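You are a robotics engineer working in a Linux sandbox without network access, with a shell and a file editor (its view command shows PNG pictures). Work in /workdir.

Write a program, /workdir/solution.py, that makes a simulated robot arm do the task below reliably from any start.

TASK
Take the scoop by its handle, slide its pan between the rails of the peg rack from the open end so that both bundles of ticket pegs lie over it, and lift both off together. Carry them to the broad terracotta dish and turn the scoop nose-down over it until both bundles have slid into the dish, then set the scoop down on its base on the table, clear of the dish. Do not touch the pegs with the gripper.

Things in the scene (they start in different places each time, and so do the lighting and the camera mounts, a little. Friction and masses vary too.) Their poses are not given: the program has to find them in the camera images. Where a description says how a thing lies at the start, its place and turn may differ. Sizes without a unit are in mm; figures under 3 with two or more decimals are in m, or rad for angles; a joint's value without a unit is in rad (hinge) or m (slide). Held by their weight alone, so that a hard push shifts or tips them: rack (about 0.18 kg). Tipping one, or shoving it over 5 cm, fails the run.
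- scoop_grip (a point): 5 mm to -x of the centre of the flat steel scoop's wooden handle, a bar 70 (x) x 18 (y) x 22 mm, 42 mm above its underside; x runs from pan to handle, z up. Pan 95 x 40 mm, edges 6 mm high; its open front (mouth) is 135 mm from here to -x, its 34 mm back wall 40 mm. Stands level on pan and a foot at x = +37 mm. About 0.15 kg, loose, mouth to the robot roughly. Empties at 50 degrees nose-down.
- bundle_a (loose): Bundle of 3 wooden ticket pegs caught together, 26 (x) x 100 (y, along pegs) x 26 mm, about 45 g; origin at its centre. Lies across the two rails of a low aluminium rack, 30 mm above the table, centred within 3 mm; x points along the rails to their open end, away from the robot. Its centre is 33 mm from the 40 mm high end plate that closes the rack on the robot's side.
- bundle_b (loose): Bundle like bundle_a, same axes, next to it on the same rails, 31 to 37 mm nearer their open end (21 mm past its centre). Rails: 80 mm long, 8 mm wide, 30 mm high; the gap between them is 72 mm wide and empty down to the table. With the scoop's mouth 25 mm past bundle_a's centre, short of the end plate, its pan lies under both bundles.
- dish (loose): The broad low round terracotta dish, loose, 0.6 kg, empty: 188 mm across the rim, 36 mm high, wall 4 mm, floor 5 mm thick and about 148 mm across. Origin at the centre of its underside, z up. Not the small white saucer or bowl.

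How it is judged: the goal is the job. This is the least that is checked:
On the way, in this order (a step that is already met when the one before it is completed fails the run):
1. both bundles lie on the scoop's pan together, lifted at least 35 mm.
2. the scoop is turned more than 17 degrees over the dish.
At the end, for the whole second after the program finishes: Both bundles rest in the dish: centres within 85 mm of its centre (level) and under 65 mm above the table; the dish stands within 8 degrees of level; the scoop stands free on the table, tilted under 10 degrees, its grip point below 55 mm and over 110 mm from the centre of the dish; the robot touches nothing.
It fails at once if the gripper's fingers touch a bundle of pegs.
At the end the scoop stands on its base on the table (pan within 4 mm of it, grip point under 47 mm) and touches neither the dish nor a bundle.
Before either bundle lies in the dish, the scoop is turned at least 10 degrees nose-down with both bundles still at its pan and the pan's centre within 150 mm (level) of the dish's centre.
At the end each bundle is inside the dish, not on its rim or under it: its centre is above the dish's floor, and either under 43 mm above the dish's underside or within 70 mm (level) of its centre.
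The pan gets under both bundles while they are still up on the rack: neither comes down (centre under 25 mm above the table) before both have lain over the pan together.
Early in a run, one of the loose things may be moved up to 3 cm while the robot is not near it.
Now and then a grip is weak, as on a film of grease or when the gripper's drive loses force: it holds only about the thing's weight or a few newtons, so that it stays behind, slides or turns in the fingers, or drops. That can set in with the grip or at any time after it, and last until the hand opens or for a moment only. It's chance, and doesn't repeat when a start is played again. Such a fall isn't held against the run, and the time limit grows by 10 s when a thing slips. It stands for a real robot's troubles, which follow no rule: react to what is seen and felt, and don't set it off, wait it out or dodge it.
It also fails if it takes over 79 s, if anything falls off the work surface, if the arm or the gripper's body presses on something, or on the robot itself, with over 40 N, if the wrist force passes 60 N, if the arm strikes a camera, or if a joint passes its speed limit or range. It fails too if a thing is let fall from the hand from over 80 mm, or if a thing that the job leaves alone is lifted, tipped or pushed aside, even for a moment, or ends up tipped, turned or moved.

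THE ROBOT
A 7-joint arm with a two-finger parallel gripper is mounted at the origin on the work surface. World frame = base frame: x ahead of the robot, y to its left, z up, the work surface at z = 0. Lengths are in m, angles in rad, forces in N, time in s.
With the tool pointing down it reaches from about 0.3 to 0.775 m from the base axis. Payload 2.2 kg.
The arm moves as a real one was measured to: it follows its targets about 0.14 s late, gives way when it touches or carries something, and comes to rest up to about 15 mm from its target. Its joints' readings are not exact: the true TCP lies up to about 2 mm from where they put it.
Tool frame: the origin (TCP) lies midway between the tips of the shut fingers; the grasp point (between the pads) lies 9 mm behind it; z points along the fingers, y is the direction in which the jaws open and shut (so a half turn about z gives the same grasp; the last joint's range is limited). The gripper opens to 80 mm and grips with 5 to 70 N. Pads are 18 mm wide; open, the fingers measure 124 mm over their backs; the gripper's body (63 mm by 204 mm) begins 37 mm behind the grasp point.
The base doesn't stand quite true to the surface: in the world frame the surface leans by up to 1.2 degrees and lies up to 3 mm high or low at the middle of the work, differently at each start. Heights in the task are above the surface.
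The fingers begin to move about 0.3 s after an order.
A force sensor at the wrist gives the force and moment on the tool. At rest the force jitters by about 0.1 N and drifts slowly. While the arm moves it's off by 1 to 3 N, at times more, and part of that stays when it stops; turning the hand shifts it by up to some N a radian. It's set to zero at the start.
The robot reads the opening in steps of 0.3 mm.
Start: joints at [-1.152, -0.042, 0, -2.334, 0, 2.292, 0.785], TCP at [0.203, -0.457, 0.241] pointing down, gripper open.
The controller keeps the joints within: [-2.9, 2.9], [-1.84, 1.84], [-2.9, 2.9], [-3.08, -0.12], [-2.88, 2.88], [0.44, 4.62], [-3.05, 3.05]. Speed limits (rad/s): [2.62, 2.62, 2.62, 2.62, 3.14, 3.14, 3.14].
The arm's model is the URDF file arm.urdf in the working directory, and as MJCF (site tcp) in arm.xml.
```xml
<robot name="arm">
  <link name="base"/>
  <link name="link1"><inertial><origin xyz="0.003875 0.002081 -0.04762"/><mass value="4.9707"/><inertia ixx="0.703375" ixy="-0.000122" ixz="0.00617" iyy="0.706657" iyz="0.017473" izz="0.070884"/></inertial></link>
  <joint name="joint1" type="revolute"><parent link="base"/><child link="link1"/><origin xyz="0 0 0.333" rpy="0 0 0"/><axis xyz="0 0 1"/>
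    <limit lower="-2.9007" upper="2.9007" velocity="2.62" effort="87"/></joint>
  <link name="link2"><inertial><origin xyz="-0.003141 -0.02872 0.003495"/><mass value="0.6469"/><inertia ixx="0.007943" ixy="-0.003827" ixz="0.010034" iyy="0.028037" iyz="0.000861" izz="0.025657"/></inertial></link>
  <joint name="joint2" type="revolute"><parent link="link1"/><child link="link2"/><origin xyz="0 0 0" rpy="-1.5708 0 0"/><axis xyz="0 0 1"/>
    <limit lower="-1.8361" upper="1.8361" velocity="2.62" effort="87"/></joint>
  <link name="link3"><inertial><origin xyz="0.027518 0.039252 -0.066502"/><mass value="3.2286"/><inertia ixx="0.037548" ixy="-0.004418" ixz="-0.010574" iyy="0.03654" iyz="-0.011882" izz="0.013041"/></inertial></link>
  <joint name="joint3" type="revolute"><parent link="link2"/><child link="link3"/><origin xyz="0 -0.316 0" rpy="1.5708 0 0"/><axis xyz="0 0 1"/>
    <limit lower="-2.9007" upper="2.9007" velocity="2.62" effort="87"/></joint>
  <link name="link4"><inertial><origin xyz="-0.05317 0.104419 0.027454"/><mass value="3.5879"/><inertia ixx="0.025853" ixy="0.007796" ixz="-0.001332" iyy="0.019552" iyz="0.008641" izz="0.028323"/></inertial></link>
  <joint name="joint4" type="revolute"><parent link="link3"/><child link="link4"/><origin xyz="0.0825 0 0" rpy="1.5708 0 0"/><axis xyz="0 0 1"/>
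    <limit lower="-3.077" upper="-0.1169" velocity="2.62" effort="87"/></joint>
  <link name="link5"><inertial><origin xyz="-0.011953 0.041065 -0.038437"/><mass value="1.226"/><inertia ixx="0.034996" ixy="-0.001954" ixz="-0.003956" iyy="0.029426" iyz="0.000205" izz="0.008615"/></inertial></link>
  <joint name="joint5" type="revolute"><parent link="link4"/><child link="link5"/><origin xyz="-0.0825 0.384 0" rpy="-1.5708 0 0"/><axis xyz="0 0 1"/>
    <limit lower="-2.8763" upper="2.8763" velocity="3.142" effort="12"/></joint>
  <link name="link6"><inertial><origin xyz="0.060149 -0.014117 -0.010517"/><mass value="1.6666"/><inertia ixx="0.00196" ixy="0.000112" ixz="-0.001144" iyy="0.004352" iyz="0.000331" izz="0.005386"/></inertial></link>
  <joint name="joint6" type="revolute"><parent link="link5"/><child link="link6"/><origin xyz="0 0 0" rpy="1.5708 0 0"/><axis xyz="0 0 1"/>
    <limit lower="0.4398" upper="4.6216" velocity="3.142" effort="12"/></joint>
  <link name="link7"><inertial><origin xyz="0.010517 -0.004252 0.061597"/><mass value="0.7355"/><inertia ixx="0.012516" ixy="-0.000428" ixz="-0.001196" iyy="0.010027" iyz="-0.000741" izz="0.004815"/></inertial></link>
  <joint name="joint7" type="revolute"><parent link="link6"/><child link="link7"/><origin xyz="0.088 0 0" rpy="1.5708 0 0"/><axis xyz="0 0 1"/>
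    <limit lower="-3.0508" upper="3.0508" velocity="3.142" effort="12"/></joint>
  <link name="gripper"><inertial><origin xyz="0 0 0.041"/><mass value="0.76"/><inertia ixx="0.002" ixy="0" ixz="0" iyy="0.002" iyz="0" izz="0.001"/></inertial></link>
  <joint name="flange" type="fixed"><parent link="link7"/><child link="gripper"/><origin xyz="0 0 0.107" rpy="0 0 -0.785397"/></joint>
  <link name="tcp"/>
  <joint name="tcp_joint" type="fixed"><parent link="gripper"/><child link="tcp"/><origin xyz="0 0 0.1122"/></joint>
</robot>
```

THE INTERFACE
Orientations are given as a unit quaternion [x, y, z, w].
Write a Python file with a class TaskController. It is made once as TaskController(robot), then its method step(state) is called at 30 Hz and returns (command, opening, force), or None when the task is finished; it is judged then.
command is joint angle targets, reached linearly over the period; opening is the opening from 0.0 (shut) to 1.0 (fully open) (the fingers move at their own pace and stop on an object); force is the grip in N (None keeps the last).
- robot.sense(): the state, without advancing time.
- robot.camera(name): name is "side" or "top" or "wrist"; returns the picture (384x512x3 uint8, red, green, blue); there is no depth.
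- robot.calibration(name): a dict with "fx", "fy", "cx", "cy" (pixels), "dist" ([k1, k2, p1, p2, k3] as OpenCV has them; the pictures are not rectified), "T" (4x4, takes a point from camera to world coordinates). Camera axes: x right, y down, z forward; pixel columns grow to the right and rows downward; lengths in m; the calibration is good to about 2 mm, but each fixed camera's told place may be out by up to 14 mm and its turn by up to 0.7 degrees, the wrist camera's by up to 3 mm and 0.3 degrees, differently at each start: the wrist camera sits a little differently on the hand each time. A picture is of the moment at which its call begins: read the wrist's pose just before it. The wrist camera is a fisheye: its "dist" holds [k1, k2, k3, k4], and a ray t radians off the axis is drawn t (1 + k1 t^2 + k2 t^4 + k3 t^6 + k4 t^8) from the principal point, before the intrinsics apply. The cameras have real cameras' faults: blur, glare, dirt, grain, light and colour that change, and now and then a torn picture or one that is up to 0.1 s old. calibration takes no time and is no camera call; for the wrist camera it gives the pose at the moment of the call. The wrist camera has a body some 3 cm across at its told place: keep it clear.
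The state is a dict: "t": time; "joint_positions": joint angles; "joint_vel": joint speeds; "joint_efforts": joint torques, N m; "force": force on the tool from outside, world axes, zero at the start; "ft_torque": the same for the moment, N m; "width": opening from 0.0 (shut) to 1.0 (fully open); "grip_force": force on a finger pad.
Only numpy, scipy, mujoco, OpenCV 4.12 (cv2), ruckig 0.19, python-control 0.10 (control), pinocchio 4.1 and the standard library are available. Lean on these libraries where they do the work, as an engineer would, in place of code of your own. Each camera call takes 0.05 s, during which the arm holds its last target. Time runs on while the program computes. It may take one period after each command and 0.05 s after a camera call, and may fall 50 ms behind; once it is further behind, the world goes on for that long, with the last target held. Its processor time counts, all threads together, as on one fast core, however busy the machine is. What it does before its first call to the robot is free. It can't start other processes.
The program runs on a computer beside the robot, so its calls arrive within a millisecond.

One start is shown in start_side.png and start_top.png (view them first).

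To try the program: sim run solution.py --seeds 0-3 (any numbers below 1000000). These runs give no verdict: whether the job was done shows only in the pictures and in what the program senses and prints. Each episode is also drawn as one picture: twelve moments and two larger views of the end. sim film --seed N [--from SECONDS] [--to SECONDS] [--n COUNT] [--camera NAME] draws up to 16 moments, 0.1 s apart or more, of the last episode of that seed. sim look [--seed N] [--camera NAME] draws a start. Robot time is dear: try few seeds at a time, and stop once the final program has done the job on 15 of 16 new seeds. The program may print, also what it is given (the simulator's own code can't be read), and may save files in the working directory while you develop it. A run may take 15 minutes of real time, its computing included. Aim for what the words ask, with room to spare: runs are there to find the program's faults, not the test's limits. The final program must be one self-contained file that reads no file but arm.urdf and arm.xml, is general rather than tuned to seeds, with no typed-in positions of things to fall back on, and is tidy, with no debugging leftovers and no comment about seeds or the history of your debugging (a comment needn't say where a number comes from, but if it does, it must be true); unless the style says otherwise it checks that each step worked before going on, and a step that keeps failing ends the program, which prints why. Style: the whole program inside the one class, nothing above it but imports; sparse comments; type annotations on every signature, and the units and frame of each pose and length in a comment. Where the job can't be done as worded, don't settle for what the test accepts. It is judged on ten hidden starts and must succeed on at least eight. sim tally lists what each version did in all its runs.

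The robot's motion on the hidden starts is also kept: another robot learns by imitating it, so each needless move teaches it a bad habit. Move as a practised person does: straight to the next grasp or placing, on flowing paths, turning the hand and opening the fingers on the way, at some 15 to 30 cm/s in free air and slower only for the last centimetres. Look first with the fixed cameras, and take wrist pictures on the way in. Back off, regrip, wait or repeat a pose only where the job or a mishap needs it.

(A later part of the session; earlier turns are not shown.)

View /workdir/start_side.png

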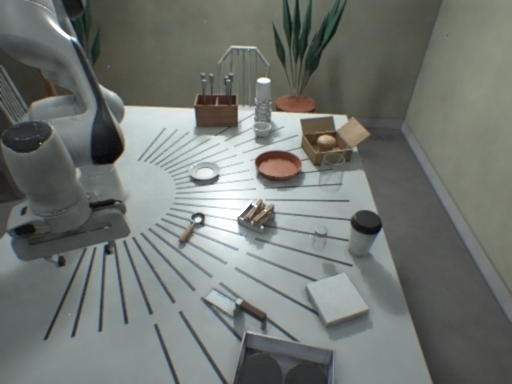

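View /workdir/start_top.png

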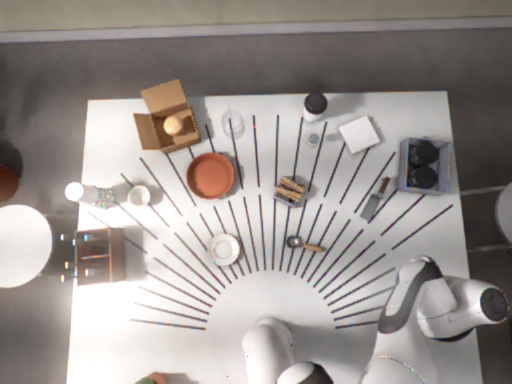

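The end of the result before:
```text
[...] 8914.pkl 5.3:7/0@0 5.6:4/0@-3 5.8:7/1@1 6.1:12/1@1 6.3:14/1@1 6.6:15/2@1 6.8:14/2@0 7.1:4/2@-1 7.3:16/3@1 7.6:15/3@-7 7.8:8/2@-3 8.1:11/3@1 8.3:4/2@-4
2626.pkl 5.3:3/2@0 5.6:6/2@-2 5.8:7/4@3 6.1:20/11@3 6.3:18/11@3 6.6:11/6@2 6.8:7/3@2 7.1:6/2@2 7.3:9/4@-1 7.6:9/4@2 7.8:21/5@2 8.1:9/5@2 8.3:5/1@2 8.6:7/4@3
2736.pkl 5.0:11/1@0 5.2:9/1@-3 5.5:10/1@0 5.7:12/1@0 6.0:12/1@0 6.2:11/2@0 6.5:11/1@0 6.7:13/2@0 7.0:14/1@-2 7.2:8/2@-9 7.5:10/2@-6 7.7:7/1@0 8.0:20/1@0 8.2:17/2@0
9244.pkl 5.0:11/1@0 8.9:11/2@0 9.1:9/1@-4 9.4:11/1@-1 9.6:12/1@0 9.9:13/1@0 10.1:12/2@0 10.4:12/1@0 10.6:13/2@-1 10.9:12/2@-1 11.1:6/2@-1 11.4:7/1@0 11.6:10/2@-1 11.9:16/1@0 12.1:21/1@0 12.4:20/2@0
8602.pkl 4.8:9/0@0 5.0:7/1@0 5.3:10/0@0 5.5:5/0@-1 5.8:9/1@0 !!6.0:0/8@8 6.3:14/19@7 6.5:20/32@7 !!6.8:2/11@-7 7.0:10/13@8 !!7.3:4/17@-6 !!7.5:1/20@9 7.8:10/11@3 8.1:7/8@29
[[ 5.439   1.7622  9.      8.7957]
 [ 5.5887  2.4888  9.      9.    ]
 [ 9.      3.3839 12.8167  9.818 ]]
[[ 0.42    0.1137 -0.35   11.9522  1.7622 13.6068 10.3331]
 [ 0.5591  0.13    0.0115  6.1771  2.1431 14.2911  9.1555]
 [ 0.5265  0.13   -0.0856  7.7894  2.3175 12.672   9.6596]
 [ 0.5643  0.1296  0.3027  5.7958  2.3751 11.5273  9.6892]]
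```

```bash
cd /workdir && cat solution.py
```

```bash
cd /workdir && cat dev.py; cat dev_c.py; cat dev_e.py; cat show.py; sim tally
```

```text
import itertools
from typing import Any, Generator, NamedTuple

import cv2
import mujoco
import numpy as np
import ruckig
from scipy.interpolate import CubicSpline
from scipy.spatial.transform import Rotation


class TaskController:
    """Scoops two bundles of pegs off their rack, pours them into the dish, puts the scoop back.

    Units are m, rad, s and N. A pose is [x, y, z, yaw, nose-down pitch, roll] and a frame is
    the same as a 4x4 matrix; both are in the world frame unless a comment says otherwise.
    Scoop frame: origin at the grip point, x from pan to handle, z up.
    Rack frame: origin on the table under bundle_a's centre, x to the open end, z up.
    Hand frame: where the scoop frame lies in a perfect grip.
    """

    Steps = Generator[None, None, Any]

    class Failure(Exception):
        """The job cannot go on."""

    class Slip(Exception):
        """The scoop has moved in the fingers or left them, or the grip has lost its force."""

    class Bump(Exception):
        """The hand or the scoop has run into something."""

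    class View(NamedTuple):
        log: np.ndarray  # logarithm of the RGB picture
        camera: dict
        hand: np.ndarray  # hand frame when it was taken

    class Stroke(NamedTuple):
        start: float
        timing: ruckig.Trajectory
        path: CubicSpline  # change of [hand pose, elbow swivel] along the stroke

    DT = 1 / 30
    LEAD = 0.055  # s until a new target takes effect
    JOINT_STIFFNESS = np.diag([40.0, 30, 50, 25, 35, 25, 10])  # N m/rad
    JOINT_DAMPING = np.diag([4.0, 6, 5, 5, 3, 2, 1])  # N m s/rad
    FLANGE_STIFFNESS = np.diag([400.0] * 3 + [15.0] * 3)  # N/m and N m/rad
    FLANGE_DAMPING = np.diag([37.0] * 3 + [2.0] * 3)  # N s/m and N m s/rad
    JOINT_FRICTION = np.array([0.9, 1.5, 0.6, 0.8, 1.06, 0.48, 0.39])  # N m
    TRIM_LIMIT = np.array([3, 6, 3, 4, 1.5, 1.5, 0.6])  # N m
    JOINT_SPEED = np.array([1.2] * 4 + [1.5, 1.8, 1.9])  # rad/s, above which the plan is slowed
    TARGET_SPEED = np.array([2.0] * 4 + [2.4] * 3)  # rad/s, hard cap on the targets

    LEAN = np.radians(12)  # the hand leans over the pan, with the wrist camera on that side
    OPEN = 0.65
    GRIP = 60.0  # N
    GRIP_HEIGHT = 0.042  # m, grip point over the scoop's underside
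    CARRY_HEIGHT = 0.125  # m, scoop's underside over the table
    MOUTH = np.array([-0.135, 0, -0.042])  # m, scoop frame
    UNDER = (-0.023, 0.008, 3)  # mouth's x and z (m, rack frame) and pitch (degrees) under the bundles
    HAND_ROW = 240  # the hand fills wrist pictures below this pixel row

    # Outlines as boxes [low corner, high corner] in m, in the scoop frame and the rack frame.
    # They are a little slimmer than the things, whose edges are rounded.
    PAN = np.array([[[-135, -20, -42], [-40, 20, -40]], [[-135, -20, -42], [-40, -18, -36]],
                    [[-135, 18, -42], [-40, 20, -36]], [[-40, -20, -42], [-38, 20, -8]],
                    [[-38, -9, -11], [-27, 9, 10]]]) / 1000
    HANDLE = np.array([[[-27, -8, -10], [40, 8, 10]]]) / 1000
    RACK = np.array([[[-33, 36, 0], [52, 44, 26]], [[-33, -44, 0], [52, -36, 26]],
                     [[-39, -44, 0], [-33, 44, 36]]]) / 1000
    BUNDLES = np.array([[[-12, -47, 30], [12, 49, 45]], [[21, -47, 32], [46, 49, 47]]]) / 1000

    CELL = 0.004  # m, cell of the plan maps
    YAWS = np.radians(np.arange(-90, 91, 6))
    HEIGHTS = np.arange(-0.016, 0.0161, 0.004)  # m, world z that the table may have
    # m, scoop frame: how far the scoop may have slid between the pads
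    SLIDES = np.array([[x, 0, z] for x in range(-28, 13, 4) for z in range(-12, 5, 4)]) / 1000

    def __init__(self, robot: Any) -> None:
        cv2.setNumThreads(1)
        self.robot = robot
        self.model = mujoco.MjModel.from_xml_path("arm.xml")
        self.data = mujoco.MjData(self.model)
        self.random = np.random.default_rng(0)
        self.tcp = self._frame([0, 0, 0, 0, self.LEAN, 0]) @ np.diag([-1.0, 1, -1, 1])  # hand frame
        self.tcp[:3, 3] = 0.009 * self.tcp[:3, 2]
        self.kernels = {yaw: self._kernels(yaw) for yaw in self.YAWS}
        self.job = self._job()
        self.state: dict = {}
        self.strokes: list[TaskController.Stroke] = []
        self.opening, self.force = 1.0, self.GRIP
        self.trim = np.zeros(7)  # N m, integral term
        self.usual_force = np.zeros(3)  # N, world frame
        self.extra_lead = self.next_look = self.last_time = self.clock = 0.0
        self.pace = 1.0
        self.hold = np.eye(4)  # scoop frame in the hand frame
        self.holds: np.ndarray | None = None
        self.holding = self.firm = self.wary = False
        self.doubts: list[bool] = []
        self.mouth_row: int | None = None
        self.stage = "empty"  # then "loaded", then "poured" or "spilt"

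    def step(self, state: dict) -> tuple[np.ndarray, float, float] | None:
        self.state = state
        mishap = self._feel()
        try:
            self.job.throw(mishap) if mishap else next(self.job)
        except StopIteration:
            return None
        except self.Failure as failure:
            print(f"Stopped at {state['t']:.1f} s: {failure}")
            return None
        return self._servo(), self.opening, self.force

    def _feel(self) -> Exception | None:
        jolt = self.state["force"] - self.usual_force
        self.usual_force += 0.08 * jolt
        if self.holding and self.state["width"] < 0.12:
            return self.Slip("the scoop has left the fingers")
        if self.holding and self.firm and self.state["grip_force"] < 0.3 * self.GRIP:
            self.firm = False
            return self.Slip("the grip has lost its force")
        if self.wary and np.linalg.norm(jolt) > 8:
            return self.Bump("the way into the rack is blocked")
        return None

    # ---- The job ----

    def _job(self) -> Steps:
        self.joints = self.command = np.array(self.state["joint_positions"])
        self.origin = np.append(self._pose(self._hand()), 0.0)  # hand pose and elbow swivel
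        self.origin[3] = self.origin[3] % (2 * np.pi) - 2 * np.pi
        self.goal = self.origin.copy()
        candidates = self._survey()
        yield
        for self.scoop in candidates:
            if (yield from self._approach_scoop()):
                break
        else:
            raise self.Failure("the wrist camera does not find the scoop")
        self.home = None
        for _ in range(5):
            try:
                if not self.holding:
                    yield from self._grasp()
                if self.stage == "empty":
                    yield from self._enter_rack()
                    yield from self._lift_bundles()
                if self.stage == "loaded":
                    yield from self._pour()
                yield from self._put_back()
                break
            except (self.Slip, self.Bump) as mishap:
                print(f"At {self._now():.1f} s {mishap}")
                if (yield from self._recover(mishap)):
                    break
        else:
            raise self.Failure("too many mishaps")
        if self.stage != "poured":
            raise self.Failure("the bundles are not both in the dish, and the scoop cannot lift them off the table")

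    def _approach_scoop(self) -> Steps:
        """Brings the open hand over the handle. Returns whether the wrist camera sees the scoop there."""
        def hover() -> np.ndarray:
            return self.scoop + [0, 0, 0.10, 0, 0, 0]

        self.opening, self.force = self.OPEN, self.GRIP
        self._forget_sightings(self.scoop[:2] - [0.06, 0])
        distance = np.linalg.norm((hover() - self.goal[:6])[:3])
        turned = self._move([hover()], speed=0.5, spin=1.8, only_turn=True)
        end = self._move([hover()], speed=np.clip(distance / (turned - self._now() - 0.35), 0.1, 0.3))
        yield from self._wait(max(end - 1.1, turned - 0.85))
        while self._now() < end - 0.6 or not self._agreed(2):
            if self._now() > end + 1.2:
                return False
            yield from self._sight_scoop()
            self._steer(hover(), end)
        return True

    def _grasp(self) -> Steps:
        end = self._move([self.scoop], speed=0.12, start=self._end() - 0.55)
        while self._now() < end - 0.6:
            yield from self._sight_scoop()
            self._steer(self.scoop, end)
        yield from self._wait(self._end() - 0.45)
        self.opening, self.force = 0.0, self.GRIP
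        deadline = self._now() + 1.2
        while self.state["grip_force"] < 0.6 * self.GRIP and self._now() < deadline:
            yield
        yield
        if self.home is None:
            self.home = self.scoop.copy()
        self.hold = self._frame(self._pose(np.linalg.inv(self._hand()) @ self._frame(self.scoop)) * [1, 0, 1, 0, 1, 0])
        if not 0.18 < self.state["width"] < 0.28 or self.state["grip_force"] < 0.6 * self.GRIP:
            raise self.Slip("the fingers have no firm hold of the handle")
        self.holding, self.firm, self.doubts, self.mouth_row = True, True, [], None

    def _at_rack(self, x: float, z: float, pitch: float) -> np.ndarray:
        """Hand pose with the mouth at x, z (m, rack frame) and the scoop pitch degrees nose-down."""
        # The gap's slack is used to turn the handle towards the middle of the table.
        skew = -np.clip(self.rack[3], -0.1, 0.1) * self._farness()
        return self._hand_for(self._frame(self.rack) @ self._frame([0, -0.02 * skew, 0, skew, 0, 0]), x, z, pitch)

    def _farness(self) -> float:
        """0 for a rack near the base, 1 for one with little room and reach left behind it."""
        return np.interp(np.hypot(*self.rack[:2]), [0.48, 0.56], [0, 1])

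    def _enter_rack(self) -> Steps:
        def hover() -> np.ndarray:
            return self._at_rack(np.clip(0.59 - np.hypot(*self.rack[:2]), -0.02, 0.05), self.CARRY_HEIGHT, 0)

        if self._in_rack():
            yield from self._watch(self._move([self._at_rack(*self.UNDER)], speed=0.06) - 0.2)
            return
        self._forget_sightings(self.rack[:2] + [0.04, 0])
        end = self._rise(self.CARRY_HEIGHT)
        end = self._move([hover()], speed=0.24, start=end - 0.55)
        while self._now() < end - 0.6 or not self._agreed(3):
            if self._now() > end + 2.5:
                yield from self._put_back()
                raise self.Failure("the wrist camera does not find the loaded rack")
            yield from self._sight_rack()
            self._steer(hover(), end)
        # Going in nose-down keeps the handle high and near, so little room is needed behind a far rack.
        steep = 18 + 27 * self._farness()
        path = [(0.056, 0.082, 0.55 * steep), (0.068, 0.042, 0.9 * steep), (0.064, 0.015, steep),
                (0.045, 0.005, 0.82 * steep), (0.022, 0.004, 0.5 * steep), (0, 0.005, 0.27 * steep), self.UNDER]
        twist = abs(self.rack[3] - np.arctan2(self.rack[1], self.rack[0]))  # askew, the whole arm must swing
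        end = self._move([self._at_rack(*point) for point in path], speed=0.12, spin=max(0.8 - 0.8 * twist, 0.4),
                         start=end - 0.45)
        self.wary = True
        while self._mouth()[2] > 0.085 and self._pose(self._hand())[4] < 0.3:
            yield from self._sight_rack()
            self._steer(self._at_rack(*self.UNDER), self._now() + 0.7)
        yield from self._watch(end - 0.15)
        self.wary = False

    def _lift_bundles(self) -> Steps:
        end = self._move([self._at_rack(-0.022, 0.028, -1), self._at_rack(-0.020, 0.05, -3)], speed=0.09)
        yield from self._watch(end - 0.55)
        self.stage = "loaded"
        end = self._move([self._at_rack(-0.028, self.CARRY_HEIGHT + 0.005, -2)], speed=0.18, start=end - 0.45)
        yield from self._watch(end - 0.6)

    def _pour(self) -> Steps:
        def over_dish(x: float, z: float, pitch: float) -> np.ndarray:
            # Mouth x m beyond the dish's centre as seen from the base, z m over the table; pitch in degrees.
            yaw = np.clip(np.arctan2(self.dish[1], self.dish[0]), -0.64, 0.64)
            return self._hand_for(self._frame([*self.dish, self.rack[2], yaw, 0, 0]), x, z, pitch)

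        def near() -> float:
            return min(-0.02, 0.66 - np.hypot(*self.dish))

        self._forget_sightings(self.dish)
        end = self._move([over_dish(near(), self.CARRY_HEIGHT, 0)], speed=0.21, spin=0.8, ramp=0.4,
                         start=self._end() - 0.5)
        loads = []
        while self._now() < end - 0.7 or not self._agreed(2):
            if self._now() > end + 2:
                raise self.Failure("the wrist camera does not find the dish")
            view = yield from self._look()
            loads.append(self._bundles_on_pan(view))
            if len(loads) > 1 and max(loads[-2:]) < 2:
                raise self.Slip("the pan does not carry both bundles")
            self._sight_dish(view)
            self._steer(over_dish(near(), self.CARRY_HEIGHT, 0), end)
        path = [(near() + 0.036, 0.083, 13), (near() / 3 + 0.04, 0.057, 24), (0.038, 0.048, 38), (0.04, 0.05, 52)]
        end = self._move([over_dish(*point) for point in path], speed=0.15, spin=0.7, start=end - 0.55)
        yield from self._watch(end - 0.5)
        if self._bundles_on_pan((yield from self._look())):
            yield from self._watch(self._move([over_dish(0.04, 0.06, 64)], speed=0.1, spin=0.7, start=end) + 0.3)
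            if self._bundles_on_pan((yield from self._look())):
                raise self.Failure("a bundle does not slide off the pan")
        self.stage = "poured"
        path = [(0.026, 0.09, 32), (near(), self.CARRY_HEIGHT, 0)]
        end = self._move([over_dish(*point) for point in path], speed=0.2, spin=0.9, start=self._end() - 0.15)
        yield from self._watch(end - 0.5)

    def _put_back(self) -> Steps:
        counts = yield from self._lay_down(self.home)
        if self.stage == "poured" and counts and max(counts) < 2:
            self.stage = "spilt"
        self.scoop = self.home.copy()
        self._forget_sightings(self.scoop[:2])
        end = self._move([self.goal[:6] + [0, 0, 0.07, 0, 0, 0]], speed=0.2)
        while self._now() < end - 0.2 or not self.sightings:
            if self._now() > end + 1:
                raise self.Failure("the scoop does not stand on its base")
            yield from self._sight_scoop(search=False)
        yield from self._wait(end)

    def _lay_down(self, place: np.ndarray) -> Steps:
        """Stands the scoop at the pose place and lets go. Returns the bundle counts seen in the dish."""
        ground = self._frame(place) @ self._frame([*self.MOUTH, 0, 0, 0])
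        counts = []

        def hand(z: float, pitch: float) -> np.ndarray:
            # Level hand that has the mouth z m above its place and the scoop pitch degrees nose-down.
            return np.append(self._hand_for(ground, 0, z, pitch)[:3], place[3:])

        def droop() -> float:
            return np.degrees(self._pose(self.hold)[4])
< truncated lines 303-734 >
...07]
        self.layers = np.array([np.column_stack([points, np.full(len(points), z)]) for z in self.HEIGHTS])

    def _agreed(self, count: int) -> bool:
        """Whether there are count sightings, and two of the last three lie within 7 mm."""
        pairs = itertools.combinations(self.sightings[-3:], 2)
        return len(self.sightings) >= count and any(np.linalg.norm((a - b)[:2]) < 0.007 for a, b in pairs)

    def _table_height(self, view: View) -> float:
        """World z (m) at which the table's markings coincide in this and the earlier pictures."""
        grey = cv2.GaussianBlur(view.log[..., 1], (0, 0), 0.8)
        marks = np.clip(cv2.morphologyEx(grey, cv2.MORPH_BLACKHAT, np.ones((13, 13))) - 0.1, 0, 0.6)
        marks[self.HAND_ROW - 18:] = 0
        if self.holding:
            corners = self._apply(view.hand @ self.hold, np.array(list(itertools.product(*self._bounds(self.PAN).T))))
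            cv2.fillConvexPoly(marks, cv2.convexHull(self._project(view.camera, corners).astype(np.int32)), 0)
        samples = cv2.remap(marks, self._project(view.camera, self.layers), None, cv2.INTER_LINEAR)
        samples -= samples.mean(1, keepdims=True)
        self.markings.append(samples / (np.linalg.norm(samples, axis=1, keepdims=True) + 1e-6))
        agreement = -600 * self.HEIGHTS**2
        for one, other in itertools.combinations(self.markings[-8:], 2):
            agreement += np.maximum((one * other).sum(1), 0)**3
        fine = np.linspace(-0.012, 0.012, 97)
        return fine[CubicSpline(self.HEIGHTS, agreement)(fine).argmax()]

    @staticmethod
    def _bounds(boxes: np.ndarray) -> np.ndarray:
        """One box, 4 mm wider all round, that holds all the boxes."""
        return np.array([boxes[:, 0].min(0) - 0.004, boxes[:, 1].max(0) + 0.004])

    @staticmethod
    def _depth(eye: np.ndarray, points: np.ndarray, boxes: np.ndarray) -> np.ndarray:
        """Share of the way from the eye to each point at which a box is first hit."""
        rays = (points - eye)[:, None] + 1e-12
        one, other = (boxes[:, 0] - eye) / rays, (boxes[:, 1] - eye) / rays
        enter, leave = np.minimum(one, other).max(-1), np.maximum(one, other).min(-1)
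        return np.where((enter < leave) & (enter > 0), enter, np.inf).min(-1)

    def _outline(self, boxes: np.ndarray, eye: np.ndarray) -> tuple[np.ndarray, np.ndarray]:
        """Points on the outline of the boxes as seen from eye, and a point just outside each."""
        points, outward = [], []
        for box, along, ends in itertools.product(boxes, range(3), itertools.product((0, 1), repeat=2)):
            across = [(along + 1) % 3, (along + 2) % 3]
            corner, normal = box[0].copy(), np.zeros(3)
            corner[across], normal[across] = box[ends, across], 2 * np.array(ends) - 1
            facing = ((eye - corner) * normal)[across] > 0
            count = round((box[1, along] - box[0, along]) / 0.005)
            if facing[0] != facing[1] and count:
                edge = np.tile(corner, (count, 1))
                edge[:, along] += (np.arange(count) + 0.5) / count * (box[1, along] - box[0, along])
                out = np.zeros(3)
                out[across] = (corner - eye)[across[::-1]] * [1, -1]
                points.append(edge)
                outward.append(np.tile(0.001 * np.sign(out @ normal) * out / np.linalg.norm(out), (count, 1)))
        points = np.concatenate(points)
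        outside = points + np.concatenate(outward)
        keep = np.isinf(self._depth(eye, outside, boxes))
        return points[keep], outside[keep]

    def _edges(self, eye: np.ndarray, metal: np.ndarray, wood: np.ndarray) -> tuple[np.ndarray, ...]:
        """A model's visible edge points (m, its own frame), points just outside them, and which are wood."""
        rim, rim_outside = self._outline(np.concatenate([metal, wood]), eye)
        grain, grain_outside = self._outline(wood, eye)
        shown = self._depth(eye, grain, metal) > 0.97
        points = np.concatenate([rim, grain[shown]])
        return points, np.concatenate([rim_outside, grain_outside[shown]]), np.arange(len(points)) >= len(rim)

    def _pixels(self, camera: dict, points: np.ndarray, outside: np.ndarray) -> tuple[np.ndarray, np.ndarray]:
        """Pixels of edge points, and the outward unit normals there."""
        pixels = self._project(camera, points)
        normals = self._project(camera, outside) - pixels
        return pixels, normals / (np.linalg.norm(normals, axis=-1, keepdims=True) + 1e-9)

    def _hidden(self, view: View, points: np.ndarray, frame: np.ndarray, boxes: np.ndarray) -> np.ndarray:
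        """Which of the points (m, world frame) lie behind the boxes that are placed at frame."""
        eye, points = (self._apply(np.linalg.inv(frame), p) for p in (view.camera["T"][:3, 3], points))
        return self._depth(eye, points, boxes + [[-0.004], [0.004]]) < 1

    @staticmethod
    def _apply(frame: np.ndarray, points: np.ndarray) -> np.ndarray:
        return points @ frame[:3, :3].T + frame[:3, 3]

    def _gradients(self, view: View, blur: float = 1.3) -> np.ndarray:
        """Per pixel: x and y slope of brightness, then of blue over red."""
        log = view.log[:self.HAND_ROW + 8]
        planes = [cv2.GaussianBlur(plane, (0, 0), blur) for plane in (log[..., 1], log[..., 2] - log[..., 0])]
        return cv2.merge([cv2.Sobel(plane, -1, dx, 1 - dx, scale=blur / 8) for plane in planes for dx in (1, 0)])

    @staticmethod
    def _edge_score(gradients: np.ndarray, pixels: np.ndarray, normals: np.ndarray, wooden: np.ndarray) -> np.ndarray:
        """For each row of pixels, how well the picture's edges lie on them, at most 1."""
        samples = cv2.remap(gradients, pixels, None, cv2.INTER_LINEAR)
        bright, tint = (samples[..., k] * normals[..., 0] + samples[..., k + 1] * normals[..., 1] for k in (0, 2))
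        slope = np.where(wooden, 2 * tint, np.maximum(bright, -0.6 * bright))
        return (slope / (np.abs(slope) + 0.08)).mean(1)

    def _fit(self, view: View, pose: np.ndarray, spread: list[float], metal: np.ndarray,
             wood: np.ndarray, cover: tuple | None = None) -> tuple[np.ndarray, float]:
        """Moves a model by about spread (per pose entry) until its edges lie on the picture's."""
        frame = self._frame(pose)
        points, outside, wooden = self._edges(self._apply(np.linalg.inv(frame), view.camera["T"][:3, 3]), metal, wood)
        pixels, normals = self._pixels(view.camera, self._apply(frame, points), self._apply(frame, outside))
        keep = (pixels[:, 1] > 3) & (pixels[:, 1] < self.HAND_ROW)
        if cover:
            keep &= ~self._hidden(view, self._apply(frame, points), *cover)
        if keep.sum() < 30:
            return pose, 0.0
        points, pixels, normals, wooden = points[keep], pixels[keep], normals[keep], wooden[keep]
        slopes = 1e3 * np.array([self._project(view.camera, self._apply(self._frame(pose + nudge), points)) - pixels
                                 for nudge in 1e-3 * np.eye(6)])
        gradients, best, spread = self._gradients(view), np.zeros(6), np.array(spread)
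        for count in (400, 160, 120, 80):
            trials = best + spread * self.random.standard_normal((count, 6))
            trials[0] = best
            moved = pixels + np.einsum("hk,kpc->hpc", trials.astype(np.float32), slopes)
            scores = self._edge_score(gradients, moved, normals, wooden)
            best, spread = trials[scores.argmax()], 0.45 * spread
        return pose + best, scores.max()

    def _sight_scoop(self, search: bool = True, least: float = 0.33) -> Steps:
        view = yield from self._look()
        found, score = self.scoop[[0, 1, 3]], 1.0
        if search and view.hand[2, 3] > 0.125:
            grid = self._grid(self.scoop[:2] - 0.04 * self._frame(self.scoop)[:2, 0], 0.17, 0.14)
            yaws = self._yaws(self.scoop[3], 7 if self.sightings else 16)
            scores = self._scoop_scores(view, grid, yaws)
            found, score = self._best(scores, grid, yaws, self._near(grid, self.scoop, 0.07))
            yield
        if search:
            self.scoop[2] = self._table_height(view) + self.GRIP_HEIGHT
        pose = np.array([*found[:2], self.scoop[2], found[2], 0, 0])
        pose, fit = self._fit(view, pose, [0.004, 0.003, 0, 0.05, 0, 0], self.PAN, self.HANDLE,
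                              (self._frame(self.rack), self.BUNDLES))
        self.dbg = "scoop", found, score, pose, fit
        if score > 0.3 and fit > least:
            self.sightings.append(pose)
            self.scoop[[0, 1, 3]] = np.median(self.sightings[-3:], 0)[[0, 1, 3]]

    def _sight_rack(self) -> Steps:
        view = yield from self._look()
        eye = view.camera["T"][:3, 3]
        if np.linalg.norm(eye[:2] - self.rack[:2]) > 0.25 or eye[2] < 0.15:
            return
        yield
        self.rack[2] = np.clip(0.7 * self._table_height(view), -0.005, 0.005)  # near the middle of the work
        found, score = self.rack[[0, 1, 3]], 1.0
        across = self._apply(self._frame(self.rack), np.linspace([0.017, -0.05, 0.045], [0.017, 0.05, 0.045], 11))
        cover = (view.hand @ self.hold, self.PAN) if self.opening == 0 else None
        if not (self.sightings and cover) or self._hidden(view, across, *cover).mean() < 0.15:
            grid, yaws = self._grid(self.rack[:2] + [0.015, 0], 0.14, 0.15), self._yaws(self.rack[3], 19)
            found, score = self._best(self._rack_scores(view, grid, yaws), grid, yaws, self._near(grid, self.rack, 0.07))
            yield
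        pose = np.array([*found[:2], self.rack[2], found[2], 0, 0])
        pose, fit = self._fit(view, pose, [0.005, 0.005, 0, 0.08, 0, 0], self.RACK, self.BUNDLES, cover)
        self.dbg = "rack", found, score, pose, fit
        if score > 0.17 and fit > 0.3:
            self.sightings.append(pose)
            self.rack[[0, 1, 3]] = np.median(self.sightings[-4:], 0)[[0, 1, 3]]

    def _sight_dish(self, view: View) -> None:
        if np.linalg.norm(view.camera["T"][:2, 3] - self.dish) > 0.27:
            return
        grid = self._grid(self.dish, 0.19, 0.19)
        found, score = self._best(self._dish_scores(view, grid), grid, [0], self._near(grid, self.dish, 0.07))
        self.dbg = "dish", found, score
        if score > 0.3:
            self.sightings.append(found[:2])
            self.dish = np.median(self.sightings[-3:], 0)

    def _bundles_on_pan(self, view: View) -> int:
        """Counts bundles by the length of wood colour along the pan, against the steel of its back wall."""
        def warmth(start: list[float], end: list[float], count: int) -> np.ndarray:
            # start, end: m, scoop frame
            points = np.linspace(start, end, count)[:, None] + np.linspace([0, -0.01, 0], [0, 0.01, 0], 7)
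            pixels = self._project(view.camera, self._apply(view.hand @ self.hold, points))
            colours = cv2.remap(view.log, pixels, None, cv2.INTER_LINEAR)
            return (colours[..., 0] - colours[..., 2]).mean(1)

        steel = np.median(warmth([-0.04, 0, -0.03], [-0.04, 0, -0.012], 6))
        length = 0.002 * np.sum(warmth([-0.126, 0, -0.026], [-0.054, 0, -0.026], 37) > steel + 0.17)  # m
        self.dbg2 = "pan", length
        return int(length > 0.012) + int(length > 0.04)

    def _bundles_in_dish(self, view: View) -> int:
        """Counts bundles by the area of wood colour inside the dish."""
        grid = self._grid(self.dish, 0.18, 0.18)
        plan = cv2.GaussianBlur(self._plan_map(view, grid, 0.025), (0, 0), 0.7)
        area = self.CELL**2 * np.sum((self._wood(plan) > 0.4) & self._near(grid, self.dish, 0.085))  # m^2
        self.dbg2 = "indish", area
        return int(area > 0.001) + int(area > 0.0035)

    # ---- The scoop in the hand ----

    def _in_hand(self, view: View) -> View:
        """The same picture with the camera placed in the hand frame."""
        return view._replace(camera=dict(view.camera, T=np.linalg.inv(view.hand) @ view.camera["T"]))

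    def _hold_scores(self, view: View) -> np.ndarray:
        """Edge scores of self.holds: the scoop turned about the pads and slid between them."""
        if self.holds is None:
            camera = self._in_hand(view).camera
            edges = self._outline(self.PAN, camera["T"][:3, 3])
            turns = [self._frame([0, 0, 0, 0, pitch, 0]) for pitch in np.radians(np.arange(-9, 85, 3))]
            self.holds = np.array([turn for turn in turns for _ in range(len(self.SLIDES))])
            self.holds[:, :3, 3] = np.concatenate([self._apply(turn, self.SLIDES) for turn in turns])
            self.hold_edges = self._pixels(camera, *(np.einsum("hij,pj->hpi", self.holds[:, :3, :3], points[::2])
                                                     + self.holds[:, None, :3, 3] for points in edges))
        return self._edge_score(self._gradients(view, 1.8), *self.hold_edges, np.zeros(1, bool))

    def _mouth_has_moved(self, view: View) -> bool:
        """Whether the empty pan's front edge has left the pixel row it had at the start of this grip."""
        edge = self._apply(view.hand @ self.hold, self.MOUTH + np.linspace([0, -0.015, 0.002], [0, 0.015, 0.002], 12))
        rows = np.arange(-8, 36)
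        pixels = self._project(view.camera, edge) + np.float32(rows[:, None, None] * [0, 1])
        slopes = cv2.remap(self._gradients(view), pixels, None, cv2.INTER_LINEAR)[..., 1::2]
        strength = np.abs(np.median(slopes, 1)).max(1)
        if self.mouth_row is None:
            self.mouth_row = rows[np.where(np.abs(rows) <= 5, strength, 0).argmax()]
        offset = rows - self.mouth_row
        self.dbg2 = "lip", strength[np.abs(offset) <= 2].max(), strength[offset > 4].max(), offset[strength.argmax()]
        return strength[offset > 4].max() > 0.03 + 3 * strength[np.abs(offset) <= 2].max()

    def _check_hold(self, view: View) -> None:
        scores = self._hold_scores(view)
        shift = np.linalg.norm(((self.holds - self.hold) @ np.append(self.MOUTH, 1))[:, :3], axis=1)  # m
        lead = scores[shift > 0.02].max() - scores[shift <= 0.02].max()
        self.dbg3 = "hold", lead, scores.max(), self._pose(self.holds[scores.argmax()])[[0, 2, 4]]
        sagged = self.stage == "empty" and not self._in_rack(0.05) and self._mouth_has_moved(view)
        self.doubts = self.doubts[-2:] + [sagged or lead > 0.1]
        if sum(self.doubts) > 1 or lead > 0.2:
            raise self.Slip("the scoop has turned in the fingers")

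    def _measure_hold(self) -> Steps:
        holding, self.holding = self.holding, False
        views = [(yield from self._look()), (yield from self._look())]
        best = sum(map(self._hold_scores, views)).argmax()
        yield
        pose, _ = self._fit(self._in_hand(views[1]), self._pose(self.holds[best]),
                            [0.002, 0, 0.002, 0, 0.015, 0], self.PAN, self.HANDLE)
        self.hold, self.holding, self.doubts, self.mouth_row = self._frame(pose), holding, [], None
```

```text
import sys; sys.path.insert(0,'/workdir')
import numpy as np, pickle, time, solution
np.set_printoptions(precision=4,suppress=True,linewidth=200)
class Spy:
    def __init__(s,r,o): s.r=r; s.o=o
    def sense(s): return s.r.sense()
    def calibration(s,n): s.c=s.r.calibration(n); return s.c
    def camera(s,n):
        im=s.r.camera(n); o=s.o; f=sys._getframe(); names=[]
        while f: names.append(f.f_code.co_name); f=f.f_back
        o.pics.append((im[:280] if n=="wrist" else im,s.c,o.state,n,names,o.hold.copy())); return im
class TaskController(solution.TaskController):
    def __init__(s,r):
        s.pics=[]; s.log=[]; s.dbgs=[]; s.dbg=s.dbg2=s.dbg3=None; s.t_grip=None; s.weak=0; super().__init__(Spy(r,s))
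    def when(s): return False
    LAST=99; DROP=False
    def meddle(s,o):
        if s.t_grip is None and s.holding: s.t_grip=s.state['t']
        if s.weak==0 and s.t_grip is not None and s.when(): s.weak=1; s.t_weak=s.state['t']; print('weak from',s.t_weak)
        if s.weak==1 and (o[1]>0 or s.state['t']>s.t_weak+s.LAST): s.weak=2; s.t_firm=s.state['t']
        if s.weak==1: return (o[0],0.3,5.) if s.DROP else (o[0],o[1],5.)
        return o
    def step(s,st):
        if s.weak==1 or (s.weak==2 and st['t']<s.t_firm+.5 and s.opening==0): st=dict(st,grip_force=60.)
        try: o=super().step(st)
        except Exception:
            import traceback; print(traceback.format_exc()); o=None
        for k in ('dbg','dbg2','dbg3'):
            if getattr(s,k,None) is not None: s.dbgs.append((st['t'],len(s.pics)-1,getattr(s,k))); setattr(s,k,None)
        if o is None:
            n=time.time_ns(); print('saved',n,s.stage,'soft' if s.weak else '',s.scoop,s.rack,s.dish,s._pose(s.hold))
            pickle.dump(dict(pics=s.pics[:110],log=s.log,dbgs=s.dbgs,scoop=s.scoop,rack=s.rack,dish=s.dish,hold=s.hold),open(f'/workdir/data/r_{n}.pkl','wb'))
        else:
            o=s.meddle(o); s.log.append((st,o,s.state['t'],s.joints.copy()))
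        return o
import sys; sys.path.insert(0,'/workdir')
import dev, numpy as np
class TaskController(dev.TaskController):
    def when(s): return s._in_rack() and s.stage=='empty'
import sys; sys.path.insert(0,'/workdir')
import dev, numpy as np
class TaskController(dev.TaskController):
    def when(s): return s.state['t']>s.t_grip+0.9
    LAST=0.35; DROP=True
from lib import *
import sys, solution
import matplotlib; matplotlib.use('Agg'); import matplotlib.pyplot as plt
c=solution.TaskController(None)
f=glob.glob(f'data/r_*{sys.argv[1]}.pkl')[0]; d=pickle.load(open(f,'rb'))
t0,t1=map(float,sys.argv[2:4])
P=[p for p in d['pics'] if p[3]=='wrist' and t0<=p[2]['t']<=t1]
idx=np.unique(np.linspace(0,len(P)-1,24).astype(int))
o=[cv2.putText(cv2.resize(P[i][0][:270,130:380],None,fx=1.3,fy=1.3,interpolation=cv2.INTER_CUBIC),f"{P[i][2]['t']:.1f}",(5,20),0,.6,(0,255,0),2) for i in idx]
o+=[o[0]*0]*(-len(o)%6)
cv2.imwrite('/tmp/a.png',np.vstack([np.hstack(o[i:i+6]) for i in range(0,len(o),6)])[...,::-1])
L=d['log']; t=np.array([l[0]['t'] for l in L]); H=np.array([fk(l[0]['joint_positions'])@np.linalg.inv(c.tcp) for l in L]); M=np.r_[c.MOUTH,1]
k=[i for i,l in enumerate(L) if l[2]==l[0]['t']]
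E=np.array([((H[i]-fk(L[i][3])@np.linalg.inv(c.tcp))@M)[:3] for i in k])
fig,ax=plt.subplots(6,1,figsize=(16,13),sharex=True)
ax[0].plot(t[k],E*1000); ax[1].plot(t[1:],np.linalg.norm(np.diff(H[:,:3,3],axis=0),axis=1)/np.diff(t)); ax[1].plot(t,(H@M)[:,2])
ax[2].plot(t,[l[0]['force'] for l in L]); ax[3].plot(t,[l[0]['ft_torque']@h[:3,:3] for l,h in zip(L,H)]); ax[4].plot(t,[[l[0]['width']*80,l[0]['grip_force']] for l in L]); ax[5].plot(t,[l[0]['joint_vel'] for l in L])
for a in ax:a.grid()
plt.tight_layout(); plt.savefig('/tmp/b.png',dpi=90)
if len(sys.argv)>4:
    for x in d['dbgs']: print(round(x[0],2),*[np.round(v,4) if not isinstance(v,str) else v for v in x[2]])
version 1, probe0.py: 2 runs, on seeds 0-1; peak wrist force 0 N, highest fall 0 mm, largest shift of a thing to be left alone 0 mm
version 2, probe0.py: 18 runs, on seeds 2-19; peak wrist force 0 N, highest fall 0 mm, largest shift of a thing to be left alone 0 mm
version 3, probe1.py: 4 runs, on seeds 1-4; peak wrist force 2 N, highest fall 0 mm, largest shift of a thing to be left alone 0 mm
version 4, dev.py: 6 runs, on seeds 1-2,12-15; peak wrist force 13 N, highest fall 37 mm, largest shift of a thing to be left alone 11 mm
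version 5, dev.py: 1 runs, on seeds 14; peak wrist force 4 N, highest fall 33 mm, largest shift of a thing to be left alone 0 mm
version 6, dev_a.py: 1 runs, on seeds 20; peak wrist force 7 N, highest fall 44 mm, largest shift of a thing to be left alone 10 mm
version 7, dev_b.py: 1 runs, on seeds 21; peak wrist force 4 N, highest fall 46 mm, largest shift of a thing to be left alone 9 mm
The program as it stands hasn't run.
```

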